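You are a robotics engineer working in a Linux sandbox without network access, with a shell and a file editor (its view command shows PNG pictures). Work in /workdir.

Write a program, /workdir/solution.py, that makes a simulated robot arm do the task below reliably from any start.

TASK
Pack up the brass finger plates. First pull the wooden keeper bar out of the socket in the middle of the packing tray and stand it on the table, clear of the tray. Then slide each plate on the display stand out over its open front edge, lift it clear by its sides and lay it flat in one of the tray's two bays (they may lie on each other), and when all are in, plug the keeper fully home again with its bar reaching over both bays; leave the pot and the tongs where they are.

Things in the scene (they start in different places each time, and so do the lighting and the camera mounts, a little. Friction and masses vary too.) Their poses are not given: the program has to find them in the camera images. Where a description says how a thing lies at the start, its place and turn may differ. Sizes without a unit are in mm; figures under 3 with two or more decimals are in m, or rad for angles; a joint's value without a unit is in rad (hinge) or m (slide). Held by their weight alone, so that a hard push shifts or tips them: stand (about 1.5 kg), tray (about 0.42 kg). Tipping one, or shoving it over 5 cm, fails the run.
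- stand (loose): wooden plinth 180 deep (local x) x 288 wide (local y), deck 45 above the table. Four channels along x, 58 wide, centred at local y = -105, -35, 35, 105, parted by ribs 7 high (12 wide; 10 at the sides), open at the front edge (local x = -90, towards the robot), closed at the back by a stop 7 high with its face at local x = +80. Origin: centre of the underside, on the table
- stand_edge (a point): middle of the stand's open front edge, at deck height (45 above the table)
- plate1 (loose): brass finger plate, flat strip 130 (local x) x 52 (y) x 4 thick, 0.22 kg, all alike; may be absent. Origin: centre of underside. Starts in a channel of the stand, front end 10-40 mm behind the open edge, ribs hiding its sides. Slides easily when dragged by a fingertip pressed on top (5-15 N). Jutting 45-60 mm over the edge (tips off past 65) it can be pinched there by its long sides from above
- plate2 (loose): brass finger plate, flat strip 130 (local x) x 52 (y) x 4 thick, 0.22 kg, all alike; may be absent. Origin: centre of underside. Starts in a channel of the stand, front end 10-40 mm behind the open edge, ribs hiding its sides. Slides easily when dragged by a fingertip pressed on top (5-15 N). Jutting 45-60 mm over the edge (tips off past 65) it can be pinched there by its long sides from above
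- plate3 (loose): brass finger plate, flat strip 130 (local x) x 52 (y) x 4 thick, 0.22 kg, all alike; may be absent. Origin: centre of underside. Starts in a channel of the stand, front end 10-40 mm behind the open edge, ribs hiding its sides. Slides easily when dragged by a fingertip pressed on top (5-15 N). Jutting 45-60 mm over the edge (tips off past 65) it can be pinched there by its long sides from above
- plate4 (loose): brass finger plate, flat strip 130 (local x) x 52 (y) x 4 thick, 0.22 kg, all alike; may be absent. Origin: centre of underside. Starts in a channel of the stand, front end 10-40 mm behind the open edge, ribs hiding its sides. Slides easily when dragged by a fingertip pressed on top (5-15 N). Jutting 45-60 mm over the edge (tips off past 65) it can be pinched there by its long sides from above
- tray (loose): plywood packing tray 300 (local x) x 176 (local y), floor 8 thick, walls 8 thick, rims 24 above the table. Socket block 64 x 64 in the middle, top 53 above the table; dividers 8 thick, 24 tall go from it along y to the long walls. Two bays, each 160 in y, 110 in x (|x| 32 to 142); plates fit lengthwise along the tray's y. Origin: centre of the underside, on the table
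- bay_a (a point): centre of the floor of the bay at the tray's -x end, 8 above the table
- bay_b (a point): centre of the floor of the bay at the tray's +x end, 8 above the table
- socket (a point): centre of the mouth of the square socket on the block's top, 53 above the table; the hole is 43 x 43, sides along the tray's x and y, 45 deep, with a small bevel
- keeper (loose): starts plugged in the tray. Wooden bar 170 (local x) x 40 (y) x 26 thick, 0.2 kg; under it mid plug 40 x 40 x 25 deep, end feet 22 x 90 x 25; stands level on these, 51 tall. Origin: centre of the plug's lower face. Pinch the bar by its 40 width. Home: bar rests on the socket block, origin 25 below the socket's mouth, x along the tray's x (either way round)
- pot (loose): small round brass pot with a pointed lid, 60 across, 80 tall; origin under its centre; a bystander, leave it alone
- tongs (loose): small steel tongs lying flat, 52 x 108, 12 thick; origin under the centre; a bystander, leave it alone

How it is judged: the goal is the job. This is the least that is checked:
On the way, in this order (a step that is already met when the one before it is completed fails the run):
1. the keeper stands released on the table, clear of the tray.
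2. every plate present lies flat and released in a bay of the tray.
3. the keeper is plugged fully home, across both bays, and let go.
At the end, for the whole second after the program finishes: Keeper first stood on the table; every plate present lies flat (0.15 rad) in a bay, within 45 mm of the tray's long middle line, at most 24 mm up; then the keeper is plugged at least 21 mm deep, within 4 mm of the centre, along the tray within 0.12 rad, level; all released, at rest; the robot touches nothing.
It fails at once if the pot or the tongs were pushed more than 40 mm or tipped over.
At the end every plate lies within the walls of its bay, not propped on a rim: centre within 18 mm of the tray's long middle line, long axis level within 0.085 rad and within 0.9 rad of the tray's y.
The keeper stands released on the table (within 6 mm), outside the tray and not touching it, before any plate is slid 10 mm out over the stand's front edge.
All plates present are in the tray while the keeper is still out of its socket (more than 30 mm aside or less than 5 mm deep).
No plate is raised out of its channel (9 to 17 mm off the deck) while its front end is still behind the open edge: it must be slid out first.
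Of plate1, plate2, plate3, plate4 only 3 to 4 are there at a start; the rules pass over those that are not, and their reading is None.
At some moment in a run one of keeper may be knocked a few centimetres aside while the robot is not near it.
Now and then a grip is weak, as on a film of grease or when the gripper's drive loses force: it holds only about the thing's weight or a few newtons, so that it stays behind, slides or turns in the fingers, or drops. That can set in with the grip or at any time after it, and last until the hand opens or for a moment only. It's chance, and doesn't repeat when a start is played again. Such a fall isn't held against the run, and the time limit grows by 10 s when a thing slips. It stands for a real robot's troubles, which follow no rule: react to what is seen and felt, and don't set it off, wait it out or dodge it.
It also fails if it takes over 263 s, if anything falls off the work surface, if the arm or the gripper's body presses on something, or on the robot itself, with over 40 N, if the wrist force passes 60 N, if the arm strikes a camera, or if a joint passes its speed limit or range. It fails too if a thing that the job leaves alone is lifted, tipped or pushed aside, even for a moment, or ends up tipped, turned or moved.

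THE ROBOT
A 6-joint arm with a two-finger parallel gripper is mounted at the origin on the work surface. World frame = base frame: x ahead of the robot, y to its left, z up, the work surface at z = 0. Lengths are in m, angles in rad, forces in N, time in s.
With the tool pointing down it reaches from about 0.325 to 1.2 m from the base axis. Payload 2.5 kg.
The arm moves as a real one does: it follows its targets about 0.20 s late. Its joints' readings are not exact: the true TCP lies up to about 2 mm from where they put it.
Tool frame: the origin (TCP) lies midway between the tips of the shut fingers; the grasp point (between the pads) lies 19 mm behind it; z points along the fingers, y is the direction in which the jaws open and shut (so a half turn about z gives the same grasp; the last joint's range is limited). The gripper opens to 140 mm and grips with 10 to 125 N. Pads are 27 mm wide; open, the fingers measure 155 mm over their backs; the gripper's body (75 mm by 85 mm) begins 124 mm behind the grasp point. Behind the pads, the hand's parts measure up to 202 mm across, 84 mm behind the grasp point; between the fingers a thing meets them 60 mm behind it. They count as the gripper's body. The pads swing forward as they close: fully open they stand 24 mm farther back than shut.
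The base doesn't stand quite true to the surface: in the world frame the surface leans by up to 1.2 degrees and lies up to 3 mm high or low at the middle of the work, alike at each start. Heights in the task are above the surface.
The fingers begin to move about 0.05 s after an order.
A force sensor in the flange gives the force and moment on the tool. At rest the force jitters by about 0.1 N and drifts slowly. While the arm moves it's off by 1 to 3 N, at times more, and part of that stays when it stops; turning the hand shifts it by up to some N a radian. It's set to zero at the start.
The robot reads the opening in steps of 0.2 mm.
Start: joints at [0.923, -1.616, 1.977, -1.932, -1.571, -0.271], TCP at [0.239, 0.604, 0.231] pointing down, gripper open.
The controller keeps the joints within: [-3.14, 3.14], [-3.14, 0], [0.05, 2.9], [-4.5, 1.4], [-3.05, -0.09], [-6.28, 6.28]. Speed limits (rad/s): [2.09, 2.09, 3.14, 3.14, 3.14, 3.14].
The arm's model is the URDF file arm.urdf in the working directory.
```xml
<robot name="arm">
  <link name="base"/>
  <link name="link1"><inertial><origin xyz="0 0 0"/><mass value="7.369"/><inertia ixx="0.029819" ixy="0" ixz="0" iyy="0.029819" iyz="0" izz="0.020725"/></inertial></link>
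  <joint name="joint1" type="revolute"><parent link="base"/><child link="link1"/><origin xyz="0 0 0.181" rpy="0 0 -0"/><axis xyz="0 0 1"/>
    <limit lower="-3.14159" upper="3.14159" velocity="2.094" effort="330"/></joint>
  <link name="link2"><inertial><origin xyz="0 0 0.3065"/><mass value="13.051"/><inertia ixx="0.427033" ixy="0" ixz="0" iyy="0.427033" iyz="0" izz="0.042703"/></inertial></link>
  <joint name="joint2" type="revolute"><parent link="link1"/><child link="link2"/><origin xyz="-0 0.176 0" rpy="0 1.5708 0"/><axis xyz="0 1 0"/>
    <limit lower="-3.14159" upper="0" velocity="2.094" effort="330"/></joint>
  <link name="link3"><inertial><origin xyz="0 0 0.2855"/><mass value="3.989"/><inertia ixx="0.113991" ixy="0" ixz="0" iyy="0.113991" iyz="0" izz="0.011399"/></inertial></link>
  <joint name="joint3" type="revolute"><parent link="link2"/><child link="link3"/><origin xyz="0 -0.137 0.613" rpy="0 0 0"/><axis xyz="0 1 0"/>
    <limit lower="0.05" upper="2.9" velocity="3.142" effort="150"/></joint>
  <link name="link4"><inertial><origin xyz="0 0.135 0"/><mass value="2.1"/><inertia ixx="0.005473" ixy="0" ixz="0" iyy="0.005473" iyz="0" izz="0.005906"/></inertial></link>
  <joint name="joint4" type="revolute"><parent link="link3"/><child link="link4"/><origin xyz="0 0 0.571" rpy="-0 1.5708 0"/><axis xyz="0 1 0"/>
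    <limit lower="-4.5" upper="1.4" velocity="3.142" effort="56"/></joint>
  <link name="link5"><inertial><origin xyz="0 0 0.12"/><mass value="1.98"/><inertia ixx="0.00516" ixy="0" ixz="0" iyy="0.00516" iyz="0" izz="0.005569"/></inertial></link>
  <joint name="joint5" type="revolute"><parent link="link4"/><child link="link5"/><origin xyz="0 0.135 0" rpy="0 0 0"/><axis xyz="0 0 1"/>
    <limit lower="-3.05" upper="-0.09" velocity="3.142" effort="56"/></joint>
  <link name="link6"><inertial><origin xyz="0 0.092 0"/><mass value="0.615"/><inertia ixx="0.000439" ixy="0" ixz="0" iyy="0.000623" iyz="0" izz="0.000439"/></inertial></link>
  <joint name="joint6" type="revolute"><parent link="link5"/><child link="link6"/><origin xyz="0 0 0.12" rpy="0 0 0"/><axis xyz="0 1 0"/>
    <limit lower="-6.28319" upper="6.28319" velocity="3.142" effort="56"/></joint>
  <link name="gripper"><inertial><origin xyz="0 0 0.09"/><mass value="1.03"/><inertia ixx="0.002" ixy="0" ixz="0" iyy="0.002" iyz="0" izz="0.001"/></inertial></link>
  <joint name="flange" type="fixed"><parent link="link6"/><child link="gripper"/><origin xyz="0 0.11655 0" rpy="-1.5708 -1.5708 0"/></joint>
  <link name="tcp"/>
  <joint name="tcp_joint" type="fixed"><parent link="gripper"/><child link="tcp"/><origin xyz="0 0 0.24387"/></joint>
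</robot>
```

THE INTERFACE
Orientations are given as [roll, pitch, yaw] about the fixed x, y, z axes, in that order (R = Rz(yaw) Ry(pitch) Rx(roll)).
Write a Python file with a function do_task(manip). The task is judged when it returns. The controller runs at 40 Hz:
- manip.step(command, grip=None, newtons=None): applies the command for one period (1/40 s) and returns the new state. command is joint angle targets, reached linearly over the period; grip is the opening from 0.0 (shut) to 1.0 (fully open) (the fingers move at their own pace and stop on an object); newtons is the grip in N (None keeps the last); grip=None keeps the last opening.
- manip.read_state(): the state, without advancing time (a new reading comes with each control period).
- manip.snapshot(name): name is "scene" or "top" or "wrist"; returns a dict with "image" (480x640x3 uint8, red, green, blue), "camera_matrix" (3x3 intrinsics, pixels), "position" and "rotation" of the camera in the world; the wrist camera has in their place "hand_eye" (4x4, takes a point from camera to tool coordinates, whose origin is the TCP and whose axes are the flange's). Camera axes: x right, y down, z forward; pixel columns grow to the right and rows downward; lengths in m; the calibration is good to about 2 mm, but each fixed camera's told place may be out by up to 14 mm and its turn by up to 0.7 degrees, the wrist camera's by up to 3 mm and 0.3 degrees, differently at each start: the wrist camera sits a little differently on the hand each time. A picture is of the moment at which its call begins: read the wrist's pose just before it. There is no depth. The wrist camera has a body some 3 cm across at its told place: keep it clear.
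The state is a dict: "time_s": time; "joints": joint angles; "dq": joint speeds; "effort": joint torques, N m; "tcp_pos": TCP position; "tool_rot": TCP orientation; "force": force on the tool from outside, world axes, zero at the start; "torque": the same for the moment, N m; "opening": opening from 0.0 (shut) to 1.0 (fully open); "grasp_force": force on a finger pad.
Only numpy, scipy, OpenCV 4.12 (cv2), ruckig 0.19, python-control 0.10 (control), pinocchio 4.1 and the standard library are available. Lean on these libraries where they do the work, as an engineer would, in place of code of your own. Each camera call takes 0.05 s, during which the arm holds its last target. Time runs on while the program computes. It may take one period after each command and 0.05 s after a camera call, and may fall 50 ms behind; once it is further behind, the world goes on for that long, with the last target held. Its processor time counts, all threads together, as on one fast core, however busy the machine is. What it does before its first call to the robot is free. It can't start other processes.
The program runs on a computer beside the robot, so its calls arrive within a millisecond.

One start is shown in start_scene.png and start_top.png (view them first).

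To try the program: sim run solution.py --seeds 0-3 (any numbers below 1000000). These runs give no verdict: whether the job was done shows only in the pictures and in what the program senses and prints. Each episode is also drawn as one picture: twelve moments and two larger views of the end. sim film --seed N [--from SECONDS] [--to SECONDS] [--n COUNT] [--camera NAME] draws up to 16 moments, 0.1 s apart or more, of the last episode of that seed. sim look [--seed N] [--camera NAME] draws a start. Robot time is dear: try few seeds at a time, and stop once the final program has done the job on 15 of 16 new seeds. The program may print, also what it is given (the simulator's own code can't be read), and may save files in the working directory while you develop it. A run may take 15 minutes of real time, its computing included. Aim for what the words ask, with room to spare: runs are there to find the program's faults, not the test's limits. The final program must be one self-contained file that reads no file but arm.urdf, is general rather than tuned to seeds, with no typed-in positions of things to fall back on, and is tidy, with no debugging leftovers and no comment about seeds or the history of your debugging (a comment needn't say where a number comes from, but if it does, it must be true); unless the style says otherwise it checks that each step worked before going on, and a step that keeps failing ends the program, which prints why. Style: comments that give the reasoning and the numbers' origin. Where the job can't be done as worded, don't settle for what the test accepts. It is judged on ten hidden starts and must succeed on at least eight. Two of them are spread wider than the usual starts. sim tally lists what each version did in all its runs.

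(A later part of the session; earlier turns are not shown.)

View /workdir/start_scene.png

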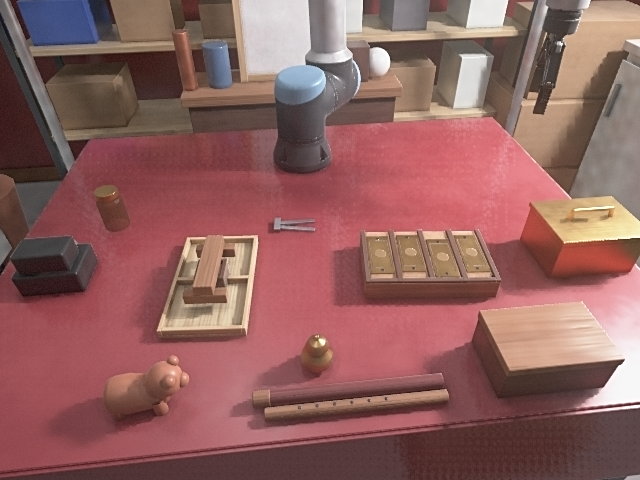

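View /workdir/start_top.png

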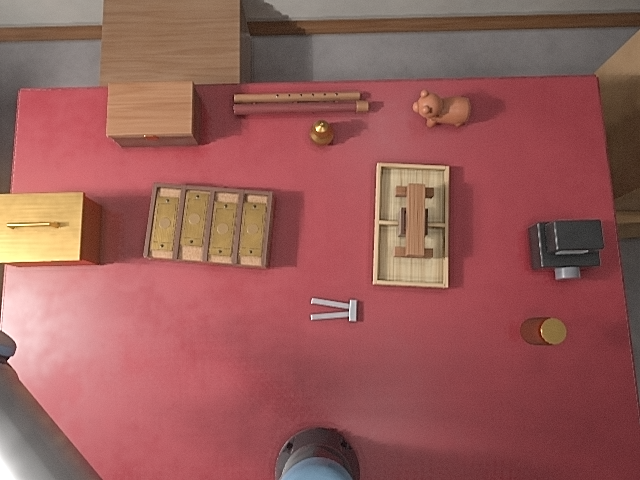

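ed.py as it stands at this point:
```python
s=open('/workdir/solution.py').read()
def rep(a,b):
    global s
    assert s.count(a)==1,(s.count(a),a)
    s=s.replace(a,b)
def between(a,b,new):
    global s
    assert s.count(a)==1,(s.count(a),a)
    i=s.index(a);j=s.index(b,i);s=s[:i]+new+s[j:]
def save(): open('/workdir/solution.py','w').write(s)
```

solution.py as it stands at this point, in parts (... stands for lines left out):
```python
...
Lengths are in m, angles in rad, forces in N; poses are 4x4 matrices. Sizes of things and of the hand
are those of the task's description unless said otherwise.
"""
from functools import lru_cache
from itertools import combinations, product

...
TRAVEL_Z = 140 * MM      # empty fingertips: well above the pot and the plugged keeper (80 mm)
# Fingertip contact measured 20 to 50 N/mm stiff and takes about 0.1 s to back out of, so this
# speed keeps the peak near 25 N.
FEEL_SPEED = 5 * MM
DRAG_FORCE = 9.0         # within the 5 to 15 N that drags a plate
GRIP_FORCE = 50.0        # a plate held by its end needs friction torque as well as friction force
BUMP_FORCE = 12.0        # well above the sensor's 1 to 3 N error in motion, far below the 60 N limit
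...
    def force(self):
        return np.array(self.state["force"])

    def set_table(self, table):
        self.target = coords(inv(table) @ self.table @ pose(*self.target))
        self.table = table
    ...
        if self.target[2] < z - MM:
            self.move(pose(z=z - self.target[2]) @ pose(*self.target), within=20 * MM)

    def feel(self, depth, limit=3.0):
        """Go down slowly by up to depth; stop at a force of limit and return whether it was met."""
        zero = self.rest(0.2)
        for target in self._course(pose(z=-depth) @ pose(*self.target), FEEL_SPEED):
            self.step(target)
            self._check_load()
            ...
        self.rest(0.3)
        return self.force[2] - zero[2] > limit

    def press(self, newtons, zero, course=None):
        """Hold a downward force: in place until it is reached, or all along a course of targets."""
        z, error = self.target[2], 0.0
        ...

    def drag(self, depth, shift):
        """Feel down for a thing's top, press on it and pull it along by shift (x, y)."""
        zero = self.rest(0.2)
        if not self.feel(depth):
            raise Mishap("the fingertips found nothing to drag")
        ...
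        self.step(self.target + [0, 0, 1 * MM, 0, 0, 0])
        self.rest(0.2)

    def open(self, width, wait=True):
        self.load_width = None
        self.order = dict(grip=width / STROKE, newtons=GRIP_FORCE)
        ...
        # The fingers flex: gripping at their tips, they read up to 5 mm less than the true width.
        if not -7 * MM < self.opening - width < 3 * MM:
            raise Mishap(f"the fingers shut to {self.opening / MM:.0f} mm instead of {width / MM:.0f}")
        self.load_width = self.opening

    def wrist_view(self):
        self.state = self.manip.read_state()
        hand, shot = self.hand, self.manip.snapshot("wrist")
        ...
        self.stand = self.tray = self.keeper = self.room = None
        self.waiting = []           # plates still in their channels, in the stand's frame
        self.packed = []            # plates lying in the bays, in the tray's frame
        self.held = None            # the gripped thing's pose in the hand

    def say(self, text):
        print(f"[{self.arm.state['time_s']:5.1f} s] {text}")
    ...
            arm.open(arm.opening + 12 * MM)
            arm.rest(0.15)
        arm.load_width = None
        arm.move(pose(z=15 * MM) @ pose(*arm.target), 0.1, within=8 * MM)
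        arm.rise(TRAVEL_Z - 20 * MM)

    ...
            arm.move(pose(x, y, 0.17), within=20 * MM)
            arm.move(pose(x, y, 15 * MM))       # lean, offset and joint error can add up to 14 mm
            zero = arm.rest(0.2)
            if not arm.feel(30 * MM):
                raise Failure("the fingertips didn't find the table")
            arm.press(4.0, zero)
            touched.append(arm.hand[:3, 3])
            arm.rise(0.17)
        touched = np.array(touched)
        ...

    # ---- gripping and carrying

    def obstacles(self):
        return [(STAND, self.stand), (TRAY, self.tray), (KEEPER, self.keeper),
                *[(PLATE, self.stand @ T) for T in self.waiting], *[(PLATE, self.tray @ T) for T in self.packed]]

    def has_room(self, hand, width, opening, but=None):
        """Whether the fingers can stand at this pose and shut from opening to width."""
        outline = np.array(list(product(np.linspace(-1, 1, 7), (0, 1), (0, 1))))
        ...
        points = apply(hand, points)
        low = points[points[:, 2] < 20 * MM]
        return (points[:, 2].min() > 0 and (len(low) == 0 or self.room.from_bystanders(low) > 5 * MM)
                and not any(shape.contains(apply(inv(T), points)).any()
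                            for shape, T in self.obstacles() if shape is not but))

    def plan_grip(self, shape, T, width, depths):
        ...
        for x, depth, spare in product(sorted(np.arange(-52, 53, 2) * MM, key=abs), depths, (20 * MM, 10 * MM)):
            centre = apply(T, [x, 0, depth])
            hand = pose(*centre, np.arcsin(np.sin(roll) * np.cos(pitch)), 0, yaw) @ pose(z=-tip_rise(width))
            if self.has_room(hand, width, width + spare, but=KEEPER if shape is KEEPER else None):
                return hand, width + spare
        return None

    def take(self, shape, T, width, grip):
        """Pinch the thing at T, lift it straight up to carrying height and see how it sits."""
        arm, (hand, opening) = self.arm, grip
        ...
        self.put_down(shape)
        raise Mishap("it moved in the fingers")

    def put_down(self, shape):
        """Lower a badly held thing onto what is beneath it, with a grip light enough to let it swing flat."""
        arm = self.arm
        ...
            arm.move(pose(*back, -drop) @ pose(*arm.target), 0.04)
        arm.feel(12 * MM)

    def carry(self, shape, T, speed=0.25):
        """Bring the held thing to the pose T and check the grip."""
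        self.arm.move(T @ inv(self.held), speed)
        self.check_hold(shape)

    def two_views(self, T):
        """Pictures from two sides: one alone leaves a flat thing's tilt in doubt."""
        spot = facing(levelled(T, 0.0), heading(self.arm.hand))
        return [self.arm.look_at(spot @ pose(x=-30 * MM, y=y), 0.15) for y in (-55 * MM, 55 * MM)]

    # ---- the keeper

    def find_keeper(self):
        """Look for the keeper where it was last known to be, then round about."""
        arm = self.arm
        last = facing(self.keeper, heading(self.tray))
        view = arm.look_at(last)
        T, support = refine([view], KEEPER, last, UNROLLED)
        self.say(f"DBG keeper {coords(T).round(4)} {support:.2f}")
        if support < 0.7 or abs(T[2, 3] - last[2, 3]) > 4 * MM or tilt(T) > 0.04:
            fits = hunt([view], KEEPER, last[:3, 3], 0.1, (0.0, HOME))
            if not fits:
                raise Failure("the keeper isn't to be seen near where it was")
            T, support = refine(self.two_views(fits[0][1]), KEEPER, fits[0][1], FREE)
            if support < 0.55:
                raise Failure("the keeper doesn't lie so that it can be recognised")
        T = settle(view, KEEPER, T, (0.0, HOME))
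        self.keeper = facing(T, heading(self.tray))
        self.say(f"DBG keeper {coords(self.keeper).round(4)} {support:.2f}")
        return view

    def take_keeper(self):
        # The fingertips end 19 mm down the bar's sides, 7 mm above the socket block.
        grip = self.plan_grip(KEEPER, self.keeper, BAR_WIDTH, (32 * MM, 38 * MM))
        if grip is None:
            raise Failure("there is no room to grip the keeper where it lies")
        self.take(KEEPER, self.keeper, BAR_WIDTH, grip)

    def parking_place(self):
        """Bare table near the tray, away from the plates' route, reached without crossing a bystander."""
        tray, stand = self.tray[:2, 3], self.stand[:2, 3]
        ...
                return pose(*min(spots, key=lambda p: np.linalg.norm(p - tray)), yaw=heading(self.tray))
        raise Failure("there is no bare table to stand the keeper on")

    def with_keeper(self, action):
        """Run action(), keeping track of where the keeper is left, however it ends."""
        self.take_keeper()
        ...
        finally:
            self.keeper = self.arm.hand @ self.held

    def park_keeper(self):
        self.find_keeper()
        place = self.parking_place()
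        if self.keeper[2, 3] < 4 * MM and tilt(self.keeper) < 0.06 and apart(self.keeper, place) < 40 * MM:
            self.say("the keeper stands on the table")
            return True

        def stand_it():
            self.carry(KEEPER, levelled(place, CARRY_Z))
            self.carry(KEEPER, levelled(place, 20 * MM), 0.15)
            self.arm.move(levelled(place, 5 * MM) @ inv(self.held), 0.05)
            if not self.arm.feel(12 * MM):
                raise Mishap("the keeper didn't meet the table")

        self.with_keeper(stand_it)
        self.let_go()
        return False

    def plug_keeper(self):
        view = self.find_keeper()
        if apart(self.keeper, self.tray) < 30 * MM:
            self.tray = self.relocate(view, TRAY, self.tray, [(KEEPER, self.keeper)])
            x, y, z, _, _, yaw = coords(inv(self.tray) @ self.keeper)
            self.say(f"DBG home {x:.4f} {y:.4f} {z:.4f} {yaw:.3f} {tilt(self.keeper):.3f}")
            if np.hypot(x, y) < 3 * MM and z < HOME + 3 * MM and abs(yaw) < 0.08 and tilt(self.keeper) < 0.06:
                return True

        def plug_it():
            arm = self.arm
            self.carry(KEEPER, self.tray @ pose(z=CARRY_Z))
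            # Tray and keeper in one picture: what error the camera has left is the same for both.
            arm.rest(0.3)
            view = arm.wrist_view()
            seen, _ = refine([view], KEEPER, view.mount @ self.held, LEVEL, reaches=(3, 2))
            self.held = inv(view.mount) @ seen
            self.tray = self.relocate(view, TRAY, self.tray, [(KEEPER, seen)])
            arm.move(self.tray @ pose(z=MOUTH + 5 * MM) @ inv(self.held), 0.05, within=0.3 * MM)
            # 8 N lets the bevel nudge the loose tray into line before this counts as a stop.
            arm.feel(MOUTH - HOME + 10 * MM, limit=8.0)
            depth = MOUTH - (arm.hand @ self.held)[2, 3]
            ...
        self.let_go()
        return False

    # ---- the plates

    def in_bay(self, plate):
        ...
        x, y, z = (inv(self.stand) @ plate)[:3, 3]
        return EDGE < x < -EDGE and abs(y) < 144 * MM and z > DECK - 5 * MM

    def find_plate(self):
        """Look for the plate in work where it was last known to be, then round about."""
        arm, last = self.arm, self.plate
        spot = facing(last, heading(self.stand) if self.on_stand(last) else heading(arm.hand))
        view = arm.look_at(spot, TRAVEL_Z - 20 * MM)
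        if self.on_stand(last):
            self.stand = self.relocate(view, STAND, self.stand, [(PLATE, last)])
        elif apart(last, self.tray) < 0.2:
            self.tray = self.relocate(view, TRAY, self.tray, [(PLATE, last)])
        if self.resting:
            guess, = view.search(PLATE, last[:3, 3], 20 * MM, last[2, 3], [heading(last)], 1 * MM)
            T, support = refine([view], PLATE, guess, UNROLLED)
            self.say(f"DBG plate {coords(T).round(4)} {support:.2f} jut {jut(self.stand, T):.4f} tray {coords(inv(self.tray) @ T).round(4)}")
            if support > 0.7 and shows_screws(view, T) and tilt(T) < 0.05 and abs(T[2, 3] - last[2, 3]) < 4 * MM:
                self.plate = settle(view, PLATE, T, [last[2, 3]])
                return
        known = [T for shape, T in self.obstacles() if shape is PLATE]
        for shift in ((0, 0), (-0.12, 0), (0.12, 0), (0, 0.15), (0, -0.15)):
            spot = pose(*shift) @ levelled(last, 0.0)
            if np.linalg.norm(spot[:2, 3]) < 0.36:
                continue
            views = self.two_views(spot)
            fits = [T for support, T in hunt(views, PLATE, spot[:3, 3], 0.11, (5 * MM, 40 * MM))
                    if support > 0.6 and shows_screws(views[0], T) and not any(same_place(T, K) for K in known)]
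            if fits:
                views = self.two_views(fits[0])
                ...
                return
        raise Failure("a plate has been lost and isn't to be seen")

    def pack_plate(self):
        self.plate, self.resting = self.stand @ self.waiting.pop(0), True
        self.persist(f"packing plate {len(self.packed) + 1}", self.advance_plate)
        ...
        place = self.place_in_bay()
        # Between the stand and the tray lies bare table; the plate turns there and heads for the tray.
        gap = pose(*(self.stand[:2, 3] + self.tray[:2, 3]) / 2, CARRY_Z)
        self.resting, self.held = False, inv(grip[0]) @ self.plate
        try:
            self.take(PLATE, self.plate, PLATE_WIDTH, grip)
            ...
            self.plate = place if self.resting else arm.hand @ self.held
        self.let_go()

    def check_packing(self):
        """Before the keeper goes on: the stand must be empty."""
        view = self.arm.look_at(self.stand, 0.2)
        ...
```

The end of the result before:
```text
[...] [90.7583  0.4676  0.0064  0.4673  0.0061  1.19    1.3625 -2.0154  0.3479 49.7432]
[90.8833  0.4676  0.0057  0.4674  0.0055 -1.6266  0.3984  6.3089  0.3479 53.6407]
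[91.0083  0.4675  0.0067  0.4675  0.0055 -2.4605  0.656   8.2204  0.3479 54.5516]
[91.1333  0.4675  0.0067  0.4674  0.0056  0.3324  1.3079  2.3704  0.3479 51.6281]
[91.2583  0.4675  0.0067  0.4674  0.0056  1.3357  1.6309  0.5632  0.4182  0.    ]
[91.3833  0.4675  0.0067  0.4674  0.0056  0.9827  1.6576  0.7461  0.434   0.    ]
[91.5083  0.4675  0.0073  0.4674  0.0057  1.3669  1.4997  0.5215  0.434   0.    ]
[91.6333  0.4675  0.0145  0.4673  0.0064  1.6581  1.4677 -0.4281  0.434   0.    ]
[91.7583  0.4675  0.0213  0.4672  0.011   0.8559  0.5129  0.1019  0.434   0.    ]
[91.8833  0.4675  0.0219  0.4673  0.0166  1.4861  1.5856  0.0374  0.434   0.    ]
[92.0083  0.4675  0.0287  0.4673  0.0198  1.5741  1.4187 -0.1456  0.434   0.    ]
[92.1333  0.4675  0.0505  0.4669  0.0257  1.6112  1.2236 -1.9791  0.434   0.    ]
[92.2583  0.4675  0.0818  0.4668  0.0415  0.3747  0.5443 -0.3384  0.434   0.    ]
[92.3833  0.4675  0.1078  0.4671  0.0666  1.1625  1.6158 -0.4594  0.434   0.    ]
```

```bash
cd /workdir; python3 - <<'E'
from ed import *
rep("DRAG_FORCE = 9.0         #","DRAG_FORCE = 11.0        #")
between("    def press(self","    def open(self",'''    def press(self, newtons, zero, course):
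        """Follow a course of targets, but at whatever height keeps the downward force at newtons."""
        z = self.target[2]
        for target in course:
            error = self.force[2] - zero[2] - newtons
            if error > 20:
                self.halt(rise=2 * MM)
                raise Mishap("the fingertips jammed")
            # 0.08 mm/s a newton: with 20 to 50 N/mm and the arm's 0.2 s lag this doesn't ring.
            z += 0.08 * MM * error * DT
            self.step(np.r_[target[:2], z, target[3:]])
        return self.force[2] - zero[2]

    def drag(self, depth, shift):
        """Feel down for a thing's top, press on it and pull it along by shift (x, y)."""
        zero = self.rest(0.2)
        if not self.feel(depth, zero=zero):
            raise Mishap("the fingertips found nothing to drag")
        # The pressure falls by half as the sideways load turns round, and the tips would skid.
        # So it is built up while creeping the first 2 mm, with the load already the right way.
        goal = pose(*shift) @ pose(*self.target)
        creep = pose(*shift / np.linalg.norm(shift) * 2 * MM) @ pose(*self.target)
        self.step(self.target - [0, 0, 0.2 * MM, 0, 0, 0])
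        self.press(DRAG_FORCE, zero, list(self._course(creep, 2 * MM)))
        course = list(self._course(goal, 40 * MM))
        self.press(DRAG_FORCE, zero, course + course[-1:] * 14)     # the arm needs 0.35 s to catch up
        self.step(self.target + [0, 0, 1.5 * MM, 0, 0, 0])
        self.rest(0.15)

''')
rep("def feel(self, depth, limit=3.0):","def feel(self, depth, limit=3.0, zero=None):")
rep("""        zero = self.rest(0.2)
        for target in self._course(pose(z=-depth)""","""        zero = self.rest(0.15) if zero is None else zero
        for target in self._course(pose(z=-depth)""")
rep("FEEL_SPEED = 5 * MM","FEEL_SPEED = 6 * MM")
rep("""            if not arm.feel(30 * MM):
                raise Failure("the fingertips didn't find the table")
            arm.press(4.0, zero)
""","""            if not arm.feel(30 * MM, zero=zero) or arm.press(5.0, zero, [arm.target] * 28) < 1.5:
                raise Failure("the fingertips didn't find the table")
""")
rep("""        self.load_width = self.opening

""","""        if not self.grips_firmly:
            raise Mishap("the grip is weak")
        self.load_width = self.opening

""")
rep("""    def set_table""","""    @property
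    def grips_firmly(self):
        return self.state["grasp_force"] > GRIP_FORCE / 2

    def set_table""")
between("    def take(self","    def put_down(self",'''    @contextmanager
    def holding(self, shape, T, width, grip):
        """Pinch the thing at T and lift it straight up to carrying height for the body of the block.
        Whatever happens, the thing is then put down and let go, and self.left says about where."""
        arm, (hand, opening) = self.arm, grip
        self.left = T
        arm.open(opening, wait=False)
        arm.move(pose(z=30 * MM) @ hand, within=3 * MM)
        arm.open(opening)
        arm.move(pose(z=3 * MM) @ hand, 0.08, within=0.7 * MM)
        arm.feel(3 * MM)
        arm.pinch(width)
        self.held = inv(arm.hand) @ T
        try:
            lowest = apply(T, shape.points * [1, 1, 0])[:, 2].min()
            arm.move(pose(z=max(CARRY_Z - lowest, 20 * MM)) @ pose(*arm.target), 0.08, within=3 * MM)
            self.check_hold(shape)
            yield
        except Mishap:
            if arm.load_width is not None:
                self.put_down(shape)
            raise
        finally:
            self.left = arm.hand @ self.held
        self.let_go()

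    def see_hold(self, shape):
        """Update the held thing's pose in the hand from a picture; return whether it could be seen."""
        view = self.arm.wrist_view()
        fits = []
        for pitch in (0, 0.2, 0.4, 0.6, 0.8):       # a plate held by its end swings down about the pinch
            guess = view.mount @ pose(pitch=pitch * np.sign(self.held[0, 3])) @ self.held
            fits.append(refine([view], shape, guess, UNROLLED, reaches=(8, 5, 3, 2)))
            if fits[-1][1] > 0.75:
                break
        T, support = max(fits, key=lambda fit: fit[1])
        self.say(f"DBG hold {coords(inv(view.mount) @ T).round(4)} {support:.2f}")
        if support > 0.55:
            self.held = inv(view.mount) @ T
        return support > 0.55

    def check_hold(self, shape):
        before = self.held
        seen = self.see_hold(shape)
        change = coords(inv(before) @ self.held)
        if not seen or np.linalg.norm(change[:3]) > 6 * MM or np.abs(change[3:]).max() > 0.1:
            raise Mishap("it moved in the fingers")
        if not self.arm.grips_firmly:
            raise Mishap("the grip has gone weak")

''')
between("    def put_down(self","    def carry(self",'''    def ground_under(self, points, but):
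        """Height of the tallest known thing beneath any of the points."""
        tops = [0.0]
        for shape, T in self.obstacles(but):
            xy = apply(inv(T), points)[:, None, :2]
            covered = ((xy > shape.lo[:, :2] - 3 * MM) & (xy < shape.hi[:, :2] + 3 * MM)).all(axis=2).any(axis=0)
            tops += list(T[2, 3] + shape.hi[covered, 2])
        return max(tops)

    def put_down(self, shape):
        """Lower a badly held thing onto whatever is beneath it."""
        arm = self.arm
        self.see_hold(shape)
        T = arm.hand @ self.held
        pads = apply(arm.hand, list(product((-14 * MM, 14 * MM), np.linspace(-35, 35, 15) * MM, [0])))
        back, clearance = np.zeros(2), arm.target[2] - self.ground_under(pads, shape)
        if shape is PLATE and tilt(T) > 0.15:
            # The lightest grip lets it swing flat; draw back so that its low end stays where it lands.
            arm.order = dict(grip=0.0, newtons=10.0)
            lever = min(apply(T, [[-65 * MM, 0, 0], [65 * MM, 0, 0]]), key=lambda p: p[2]) - arm.hand[:3, 3]
            back = -lever[:2] * (np.linalg.norm(lever) / np.linalg.norm(lever[:2]) - 1)
            under = np.r_[pads, pads + [*back, 0], apply(T, shape.points)]
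            clearance = arm.target[2] - self.ground_under(under, shape)
        else:
            under = apply(T, shape.points * [1, 1, 0])
            clearance = min(clearance, under[:, 2].min() - self.ground_under(under, shape))
        if clearance > 8 * MM:
            arm.move(pose(*back, 7 * MM - clearance) @ pose(*arm.target), 0.05)
        arm.feel(30 * MM)

''')
rep("from functools","from contextlib import contextmanager\nfrom functools")
between("    def obstacles(self","    def has_room",'''    def obstacles(self, but):
        """The known things as (shape, pose), without the one in work, whose shape is given."""
        things = [(STAND, self.stand), (TRAY, self.tray)]
        things += [(PLATE, self.stand @ T) for T in self.waiting] + [(PLATE, self.tray @ T) for T in self.packed]
        return things if but is KEEPER else things + [(KEEPER, self.keeper)]

''')
rep("opening, but=None):","opening, but):")
rep("""any(shape.contains(apply(inv(T), points)).any()
                            for shape, T in self.obstacles() if shape is not but))""","any(shape.contains(apply(inv(T), points)).any() for shape, T in self.obstacles(but)))")
rep("but=KEEPER if shape is KEEPER else None)","shape)")
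between("    def two_views(self","    # ---- the keeper",'''    def two_views(self, T):
        """Pictures from two sides: one alone leaves a thing's roll and height in doubt."""
        spot = facing(levelled(T, 0.0), heading(self.arm.hand))
        return [self.arm.look_at(spot @ pose(x=-25 * MM, y=y), 0.16) for y in (-50 * MM, 50 * MM)]

    def seek(self, shape, last, heights, is_it):
        """Find a thing that has fallen or been knocked: first near its last place, then round about.
        Returns its pose and a picture of it, or None."""
        for shift in ((0, 0), (-0.12, 0), (0.12, 0), (0, 0.15), (0, -0.15)):
            spot = pose(*shift) @ levelled(last, 0.0)
            if np.linalg.norm(spot[:2, 3]) < 0.36:      # too near the base to look down on
                continue
            views = self.two_views(spot)
            for support, T in hunt(views, shape, spot[:3, 3], 0.1, heights):
                if support < 0.6:
                    break
                if is_it(views, T):
                    if apart(T, spot) > 50 * MM or support < 0.75:
                        views = self.two_views(T)
                        T, support = refine(views, shape, T, FREE)
                    self.say(f"DBG sought {coords(T).round(4)} {support:.2f}")
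                    if support > 0.55:
                        return T, views[-1]
                    break
        raise Failure("what was dropped or knocked can't be found lying so that it can be gripped")

''')
between("    def find_keeper(self","    def parking_place",'''    def find_keeper(self):
        last = facing(self.keeper, heading(self.tray))
        view = self.arm.look_at(last)
        T, support = refine([view], KEEPER, last, UNROLLED)
        self.say(f"DBG keeper {coords(T).round(4)} {support:.2f}")
        if support < 0.75 or tilt(T) > 0.05 or min(abs(T[2, 3]), abs(T[2, 3] - HOME)) > 4 * MM:
            T, view = self.seek(KEEPER, last, (5 * MM, 40 * MM), lambda views, T: True)
        self.keeper = facing(settle(view, KEEPER, T, (0.0, HOME)), heading(self.tray))
        if apart(self.keeper, self.tray) < 0.12:
            self.tray = self.relocate(view, TRAY, self.tray, [(KEEPER, self.keeper)])

    @contextmanager
    def holding_keeper(self):
        # The fingertips end 19 mm down the bar's sides, 7 mm above the socket block.
        grip = self.plan_grip(KEEPER, self.keeper, BAR_WIDTH, (32 * MM, 38 * MM))
        if grip is None:
            raise Failure("there is no room to grip the keeper where it lies")
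        try:
            with self.holding(KEEPER, self.keeper, BAR_WIDTH, grip):
                yield
        finally:
            self.keeper = self.left

''')
between("    def with_keeper","    # ---- the plates",'''    def park_keeper(self):
        """Look at the keeper; True if it stands in its place on the table, or else take it there."""
        self.find_keeper()
        place = self.parking_place()
        if self.keeper[2, 3] < MM and tilt(self.keeper) < 0.01 and apart(self.keeper, place) < 40 * MM:
            self.say("the keeper stands on the table")
            return True
        with self.holding_keeper():
            self.carry(KEEPER, levelled(place, CARRY_Z))
            self.carry(KEEPER, levelled(place, 25 * MM), 0.15)
            self.arm.move(levelled(place, 5 * MM) @ inv(self.held), 0.05)
            if not self.arm.feel(12 * MM):
                raise Mishap("the keeper didn't meet the table")
        return False

    def plug_keeper(self):
        """Look at the keeper; True if it is home, or else plug it in."""
        arm = self.arm
        self.find_keeper()
        x, y, z, _, _, yaw = coords(inv(self.tray) @ self.keeper)
        self.say(f"DBG home {x:.4f} {y:.4f} {z:.4f} {yaw:.3f} {tilt(self.keeper):.3f}")
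        if np.hypot(x, y) < 3 * MM and abs(z - HOME) < MM and abs(yaw) < 0.09 and tilt(self.keeper) < 0.01:
            return True
        with self.holding_keeper():
            self.carry(KEEPER, self.tray @ pose(z=CARRY_Z))
            # Tray and keeper in one picture: what error the camera has left is the same for both.
            arm.rest(0.2)
            view = arm.wrist_view()
            seen, _ = refine([view], KEEPER, view.mount @ self.held, LEVEL, reaches=(3, 2))
            self.held = inv(view.mount) @ seen
            self.tray = self.relocate(view, TRAY, self.tray, [(KEEPER, seen)])
            arm.move(self.tray @ pose(z=MOUTH + 5 * MM) @ inv(self.held), 0.05, within=0.3 * MM)
            # 8 N lets the bevel nudge the loose tray into line before this counts as a stop.
            arm.feel(MOUTH - HOME + 10 * MM, limit=8.0)
            self.say(f"the plug stopped {(MOUTH - (arm.hand @ self.held)[2, 3]) / MM:.1f} mm deep")
        return False

''')
between("    def find_plate(self","    def pack_plate",'''    def find_plate(self):
        """Look for the plate in work: where it was laid or dragged to, or else where it may have fallen."""
        last, T = self.plate, None
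        if self.resting:
            view = self.arm.look_at(facing(last, heading(self.stand if self.on_stand(last) else self.arm.hand)),
                                    TRAVEL_Z - 20 * MM)
            guess, = view.search(PLATE, last[:3, 3], 20 * MM, last[2, 3], [heading(last)], 1 * MM)
            fit, support = refine([view], PLATE, guess, UNROLLED)
            self.say(f"DBG plate {coords(fit).round(4)} {support:.2f} jut {jut(self.stand, fit):.4f} tray {coords(inv(self.tray) @ fit).round(4)}")
            if support > 0.7 and shows_screws(view, fit) and tilt(fit) < 0.05 and abs(fit[2, 3] - last[2, 3]) < 4 * MM:
                T = settle(view, PLATE, fit, [last[2, 3]])
        if T is None:
            others = [place for shape, place in self.obstacles(PLATE) if shape is PLATE]
            T, view = self.seek(PLATE, last, (5 * MM, 40 * MM), lambda views, T: (
                any(shows_screws(v, T) for v in views) and not any(same_place(T, other) for other in others)))
            piles = BAY_FLOOR + PLATE_THICK * np.arange(len(self.packed) + 1)
            T = settle(view, PLATE, T, [0.0, DECK, DECK + 7 * MM, *piles])
        self.plate, self.resting = T, tilt(T) < 0.01
        if self.on_stand(T):
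            self.stand = self.relocate(view, STAND, self.stand, [(PLATE, T)])
        elif apart(T, self.tray) < 0.16:
            self.tray = self.relocate(view, TRAY, self.tray, [(PLATE, T)])

''')
between("        self.resting, self.held = False","    def check_packing",'''        start, self.resting = self.plate, False
        try:
            with self.holding(PLATE, start, PLATE_WIDTH, grip):
                if from_stand:
                    # Sideways over the channels already emptied, still overhanging by 20 mm. That keeps
                    # the plate off the table in front of the stand, where the tongs may lie.
                    side = np.sign((inv(self.stand) @ self.tray)[1, 3])
                    corner = self.stand @ pose(EDGE + 45 * MM, side * 145 * MM, CARRY_Z)
                    arm.move(corner @ inv(self.held), 0.25, within=15 * MM)
                place = facing(place, heading(self.stand) + side * np.pi / 2 if from_stand else heading(start))
                gap = gap @ pose(yaw=heading(place))
                if tilt(self.held) > 0.3:
                    # Too steep in the fingers to be laid flat between walls: lay it on the table first.
                    arm.move(levelled(gap, arm.target[2]) @ pose(x=-self.held[0, 3]), 0.25)
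                    self.put_down(PLATE)
                    return
                if apart(start, self.tray) > apart(gap, self.tray):
                    self.carry(PLATE, gap)
                self.carry(PLATE, levelled(place, CARRY_Z))
                # The fingertips are the lowest part: feel for the last 3 mm beneath them.
                hand = place @ inv(self.held)
                tips = apply(hand, [[x, 0, tip_rise(PLATE_WIDTH)] for x in (-14 * MM, 14 * MM)])[:, 2].min()
                above = max(place[2, 3] - tips, 0.0) + 3 * MM
                arm.move(pose(z=above) @ hand, 0.1, within=0.7 * MM)
                arm.feel(above + 4 * MM)
                self.resting = True
        finally:
            self.plate = place if self.resting else self.left

''')
rep("        self.held = None            # the gripped thing's pose in the hand\n","""        self.plate = None           # the plate in work, as last known
        self.resting = False        # whether it is known to lie level there
        self.held = None            # the gripped thing's pose in the hand
        self.left = None            # where the thing last gripped left the hand
""")
rep("        arm.move(pose(z=15 * MM) @ pose(*arm.target), 0.1, within=8 * MM)","        arm.move(pose(z=15 * MM) @ pose(*arm.target), 0.1, within=15 * MM)")
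save()
E
time sim run dev.py --seeds 1,4
```

```text
seed 1: ran (158.57 s, 3.85 s of it while the program computed)
  peaks (forces smoothed over 0.04 s; joint_speed as a share of its limit): {'wrist_N': 24.52, 'joint_speed': 0.67}
  printed:
    LOG 3
    [ 29.2 s] DBG reloc [ 0.5446 -0.2535  0.1904] 0.93
    [ 30.4 s] DBG reloc [ 0.5456 -0.2535  0.19  ] 0.84
    [ 32.7 s] DBG reloc [ 0.5589  0.2687 -0.0331] 0.91
    [ 35.1 s] DBG reloc [ 0.5594  0.2691 -0.033 ] 0.88
    [ 37.2 s] DBG reloc [ 0.5539  0.2653 -0.0331] 0.86
    [ 37.2 s] found the tray and the stand, with 3 plates
    [ 39.7 s] DBG keeper [ 0.5556  0.2665  0.0301  0.     -0.014  -0.046 ] 0.86
    [ 39.7 s] DBG reloc [ 0.5554  0.2669 -0.0457] 0.95
    [ 44.1 s] DBG hold [-0.0007 -0.0005 -0.0279 -0.0002  0.0135 -0.0033] 0.84
    [ 46.2 s] DBG hold [-0.0006  0.     -0.0275 -0.0004  0.0213 -0.0119] 0.84
    [ 47.1 s] DBG hold [ 0.0004 -0.0005 -0.0283 -0.0002  0.0031 -0.0015] 0.87
    [ 51.2 s] DBG keeper [ 0.2915  0.4993  0.0013  0.     -0.0053 -0.0417] 0.83
    [ 51.2 s] the keeper stands on the table
    [ 53.9 s] DBG plate [ 0.522  -0.1542  0.0449 -0.     -0.0145  0.1985] 1.00 jut -0.0185 tray [-0.0142 -0.4222  0.0449 -0.     -0.0145  0.2442]
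    [ 53.9 s] DBG reloc [ 0.547  -0.2564  0.1786] 0.87
    [ 62.4 s] DBG plate [ 0.4519 -0.1675  0.0454  0.     -0.0065  0.1979] 0.96 jut 0.0528 tray [-0.0836 -0.4387  0.0454  0.     -0.0065  0.2436]
    [ 62.4 s] DBG reloc [ 0.5475 -0.2561  0.1794] 0.87
    [ 66.6 s] DBG hold [ 0.0304 -0.0004  0.0058  0.0004 -0.0151 -0.0009] 0.98
    [ 69.6 s] DBG hold [ 0.0303 -0.0003  0.0053  0.0004 -0.0091 -0.0036] 0.93
    [ 71.4 s] DBG hold [ 0.0305 -0.0001  0.006   0.0004 -0.0164 -0.0027] 0.96
    [ 75.6 s] DBG plate [ 0.4686  0.271   0.0106  0.     -0.0098  1.5238] 0.94 jut -0.0918 tray [-0.0869  0.0001  0.0106  0.     -0.0098  1.5695]
    [ 75.6 s] DBG reloc [ 0.5559  0.267  -0.0463] 0.99
    [ 75.6 s] plate 1 lies in its bay
    [ 77.9 s] DBG plate [ 0.558  -0.2905  0.0452  0.     -0.0146  0.162 ] 0.96 jut -0.0292 tray [ 0.0279 -0.5568  0.0452  0.     -0.0146  0.2083]
    [ 77.9 s] DBG reloc [ 0.5468 -0.2561  0.1781] 0.97
    [ 86.8 s] DBG plate [ 0.4769 -0.3057  0.0455  0.     -0.0077  0.1628] 0.97 jut 0.0526 tray [-0.0525 -0.5757  0.0455  0.     -0.0077  0.2092]
    [ 86.8 s] DBG reloc [ 0.5473 -0.2558  0.1782] 0.99
    [ 90.4 s] packing plate 2: the grip is weak; looking again
    [ 93.9 s] DBG sought [ 0.477  -0.3061  0.0454  0.0024 -0.0084  0.1569] 0.99
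    [ 93.9 s] DBG reloc [ 0.5474 -0.2558  0.1781] 0.92
    [ 99.0 s] DBG hold [ 0.0302 -0.0003  0.0056  0.0001 -0.018   0.0005] 0.96
    [102.4 s] DBG hold [ 0.03   -0.0003  0.0049  0.0002 -0.0087 -0.0006] 0.92
    [104.2 s] DBG hold [ 0.0302  0.0001  0.005   0.0002 -0.0075  0.0009] 0.97
    [108.4 s] DBG plate [0.6424 0.2622 0.0056 0.     0.0305 1.5256] 0.99 jut -0.2609 tray [ 0.0866 -0.0008  0.0056  0.      0.0305  1.572 ]
    [108.4 s] DBG reloc [ 0.5564  0.2669 -0.0457] 0.97
    [108.4 s] plate 2 lies in its bay
    [110.9 s] DBG plate [ 0.5536 -0.3608  0.0449  0.     -0.0138  0.1709] 0.94 jut -0.0125 tray [ 0.0259 -0.6272  0.0449  0.     -0.0138  0.2166]
    [110.9 s] DBG reloc [ 0.5468 -0.2561  0.1782] 0.96
    [119.3 s] DBG plate [ 0.4887 -0.3732  0.0446 -0.     -0.0062  0.1724] 0.97 jut 0.0530 tray [-0.0384 -0.6425  0.0446 -0.     -0.0062  0.2181]
    [119.3 s] DBG reloc [ 0.5472 -0.2559  0.1785] 0.96
    [123.6 s] DBG hold [ 0.0282 -0.0003  0.0051  0.0005 -0.0108 -0.0012] 0.95
    [127.3 s] DBG hold [ 0.0281 -0.0004  0.0045  0.0005 -0.0067 -0.0035] 0.94
    [129.1 s] DBG hold [ 0.0283 -0.0003  0.0055  0.0005 -0.0167 -0.0021] 0.92
    [133.2 s] DBG plate [0.4686 0.2705 0.0122 0.     0.0062 1.5252] 0.97 jut -0.0917 tray [-0.0878 -0.0004  0.0122  0.      0.0062  1.5709]
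    [133.2 s] DBG reloc [ 0.5559  0.267  -0.0459] 0.99
    [133.2 s] plate 3 lies in its bay
    [135.5 s] DBG reloc [ 0.547  -0.2561  0.1773] 0.90
    [138.6 s] DBG keeper [ 0.2923  0.4978  0.0018  0.0001 -0.0678 -0.0494] 0.24
    [140.8 s] DBG sought [ 0.2667  0.4587 -0.0007 -0.0118  0.0072 -0.0433] 0.85
    [140.8 s] DBG home -0.2975 0.1791 0.0000 0.004 0.000
    [146.6 s] DBG hold [-0.     -0.0007 -0.0324 -0.0006 -0.0023 -0.0018] 0.91
    [148.6 s] DBG hold [-0.0002  0.0001 -0.032  -0.0005 -0.018  -0.0147] 0.89
    [148.9 s] DBG reloc [ 0.5563  0.2669 -0.0452] 0.95
    [155.2 s] the plug stopped 24.2 mm deep
    [157.2 s] DBG keeper [ 0.5571  0.2665  0.031   0.0001 -0.0146 -0.0282] 0.80
    [157.2 s] DBG reloc [ 0.5556  0.267  -0.0453] 0.98
    [157.2 s] DBG home 0.0007 -0.0005 0.0280 0.017 0.000
    [157.2 s] done: 3 plates packed and the keeper is home
seed 4: ran (172.9 s, 2.62 s of it while the program computed)
  peaks (forces smoothed over 0.04 s; joint_speed as a share of its limit): {'wrist_N': 23.51, 'joint_speed': 0.48}
  printed:
    LOG 4
    [ 28.8 s] DBG reloc [ 0.5442  0.3099 -0.4194] 0.75
    [ 30.1 s] DBG reloc [ 0.5457  0.3095 -0.4199] 0.69
    [ 32.3 s] DBG reloc [ 0.4918 -0.1469 -0.1498] 0.78
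    [ 34.6 s] DBG reloc [ 0.4928 -0.1469 -0.1501] 0.74
    [ 36.9 s] DBG reloc [ 0.4918 -0.1464 -0.1505] 0.76
    [ 36.9 s] found the tray and the stand, with 4 plates
    [ 39.2 s] DBG keeper [ 0.4913 -0.1462  0.0258  0.0001  0.0383 -0.1603] 0.80
    [ 39.2 s] DBG reloc [ 0.4918 -0.1465 -0.1653] 0.98
    [ 43.6 s] DBG hold [ 0.0005 -0.     -0.0298  0.0004 -0.0133 -0.013 ] 0.85
    [ 45.3 s] DBG hold [ 0.0003 -0.     -0.03    0.0004 -0.0246 -0.0122] 0.93
    [ 46.1 s] DBG hold [-0.0011  0.0007 -0.0325 -0.0024  0.0158 -0.0156] 0.76
    [ 50.7 s] DBG keeper [ 0.4699 -0.3831 -0.0029 -0.0002  0.0063 -0.1609] 0.87
    [ 50.7 s] the keeper stands on the table
    [ 53.2 s] DBG plate [ 0.5012  0.215   0.0454 -0.     -0.0195 -0.4382] 0.97 jut -0.0250 tray [-0.0503  0.3581  0.0454 -0.     -0.0195 -0.2729]
    [ 53.2 s] DBG reloc [ 0.5447  0.3094 -0.4336] 0.90
    [ 61.9 s] DBG plate [ 0.4305  0.2483  0.0448 -0.     -0.0057 -0.4386] 0.97 jut 0.0529 tray [-0.1254  0.3793  0.0448 -0.     -0.0057 -0.2734]
    [ 61.9 s] DBG reloc [ 0.545   0.3091 -0.4342] 0.86
    [ 65.9 s] DBG hold [ 0.0278 -0.0002  0.0048 -0.0004 -0.0109 -0.0009] 0.94
    [ 68.8 s] DBG hold [ 0.0278 -0.0003  0.0044 -0.0004 -0.0003 -0.003 ] 0.94
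    [ 70.4 s] DBG hold [ 0.0276 -0.0003  0.0038 -0.0004  0.0083 -0.005 ] 0.90
    [ 74.6 s] DBG plate [ 0.4059 -0.1323  0.01   -0.     -0.0161 -1.7335] 0.96 jut -0.1320 tray [-0.0872 -0.0002  0.01   -0.     -0.0161 -1.5682]
    [ 74.6 s] DBG reloc [ 0.4921 -0.1467 -0.1652] 0.87
    [ 74.6 s] plate 1 lies in its bay
    [ 76.6 s] DBG plate [ 0.5356  0.2764  0.0454 -0.     -0.0194 -0.4161] 0.97 jut -0.0303 tray [-0.0267  0.4245  0.0454 -0.     -0.0194 -0.2509]
    [ 76.6 s] DBG reloc [ 0.5447  0.3095 -0.4342] 0.92
    [ 85.4 s] DBG plate [ 0.4604  0.3122  0.0454  0.0001 -0.0115 -0.4304] 0.97 jut 0.0526 tray [-0.1067  0.4474  0.0454  0.0001 -0.0115 -0.2652]
    [ 85.4 s] DBG reloc [ 0.5449  0.3093 -0.4341] 0.89
    [ 89.7 s] DBG hold [ 0.0299 -0.0002  0.0052 -0.0003 -0.0156  0.0009] 0.92
    [ 92.8 s] DBG hold [ 0.0299 -0.0002  0.0043 -0.0003  0.0073 -0.0007] 0.94
    [ 94.5 s] DBG hold [ 0.03   -0.0002  0.0047 -0.0003  0.0027 -0.0029] 0.93
    [ 98.7 s] DBG plate [ 0.5778 -0.1608  0.0085 -0.      0.0023 -1.7348] 0.90 jut -0.3002 tray [ 0.0869  0.0001  0.0085 -0.      0.0023 -1.5696]
    [ 98.7 s] DBG reloc [ 0.4923 -0.1467 -0.1653] 0.88
    [ 98.7 s] plate 2 lies in its bay
    [100.8 s] DBG plate [ 0.567   0.3364  0.0467 -0.     -0.0309 -0.4271] 0.97 jut -0.0337 tray [-0.0058  0.4889  0.0467 -0.     -0.0309 -0.2618]
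    [100.8 s] DBG reloc [ 0.5447  0.3095 -0.4348] 0.93
    [109.8 s] DBG plate [ 0.4883  0.3736  0.0465 -0.     -0.0248 -0.4265] 0.97 jut 0.0531 tray [-0.0895  0.5126  0.0465 -0.     -0.0248 -0.2612]
    [109.8 s] DBG reloc [ 0.5448  0.3093 -0.4347] 0.94
    [114.0 s] DBG hold [ 0.028  -0.0002  0.0054 -0.0005 -0.0139  0.0011] 0.91
    [117.3 s] DBG hold [ 0.028  -0.0002  0.0047 -0.0004  0.003  -0.0026] 0.97
    [119.0 s] DBG hold [ 0.0279 -0.0002  0.0044 -0.0004  0.0059 -0.0039] 0.90
    [123.1 s] DBG plate [ 0.4058 -0.1322  0.0113  0.      0.0345 -1.7324] 0.93 jut -0.1323 tray [-0.0877  0.0001  0.0113  0.      0.0345 -1.5671]
    [123.1 s] DBG reloc [ 0.4922 -0.1468 -0.1659] 0.87
    [123.1 s] plate 3 lies in its bay
    [125.5 s] DBG plate [ 0.5972  0.4013  0.0453 -0.     -0.025  -0.4359] 0.96 jut -0.0338 tray [ 0.013   0.5579  0.0453 -0.     -0.025  -0.27  ]
    [125.5 s] DBG reloc [ 0.5447  0.3096 -0.4353] 0.94
    [134.4 s] DBG plate [ 0.5186  0.4384  0.0447  0.     -0.0124 -0.4348] 0.98 jut 0.0530 tray [-0.0707  0.5815  0.0447  0.     -0.0124 -0.269 ]
    [134.4 s] DBG reloc [ 0.5449  0.3094 -0.4358] 0.88
    [138.6 s] DBG hold [ 0.0278 -0.0003  0.0043 -0.0005 -0.0115 -0.0006] 0.88
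    [142.3 s] DBG hold [ 0.0278 -0.0003  0.0042 -0.0004 -0.0023 -0.0026] 0.92
    [144.0 s] DBG hold [ 0.0278 -0.0002  0.0042 -0.0004  0.0022 -0.004 ] 0.91
    [148.1 s] DBG plate [ 0.5773 -0.1609  0.0098  0.      0.0409 -1.7305] 0.94 jut -0.3002 tray [ 0.0863  0.0001  0.0098  0.      0.0409 -1.5646]
    [148.1 s] DBG reloc [ 0.4923 -0.1467 -0.1653] 0.87
    [148.1 s] plate 4 lies in its bay
    [150.2 s] DBG reloc [ 0.5449  0.3094 -0.4346] 0.87
    [153.0 s] DBG keeper [ 0.4701 -0.3831 -0.003  -0.      0.0018 -0.161 ] 0.86
    [153.0 s] DBG home 0.0172 -0.2369 0.0000 0.004 0.000
    [157.9 s] DBG hold [ 0.0005  0.0001 -0.0316  0.0007 -0.0276 -0.0074] 0.90
    [159.5 s] DBG hold [ 0.0007  0.0001 -0.0315  0.0007 -0.011  -0.0091] 0.78
    [159.8 s] DBG reloc [ 0.4921 -0.1468 -0.1653] 0.98
    [166.0 s] the plug stopped 23.7 mm deep
    [168.0 s] DBG keeper [ 0.4932 -0.147   0.029  -0.0003 -0.054  -0.1546] 0.87
    [170.3 s] DBG sought [ 0.4916 -0.1483  0.0279  0.0349  0.02    2.9933] 0.77
    [170.3 s] DBG reloc [ 0.4922 -0.1469 -0.1657] 0.99
    [170.3 s] DBG home -0.0009 -0.0006 0.0280 0.020 0.000
    [170.3 s] done: 4 plates packed and the keeper is home
seed 1 drawn, picture: /workdir/pics/film_8_1.png
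seed 4 drawn, picture: /workdir/pics/film_8_4.png
2 run

real	5m42.790s
user	0m0.071s
sys	0m0.012s
```

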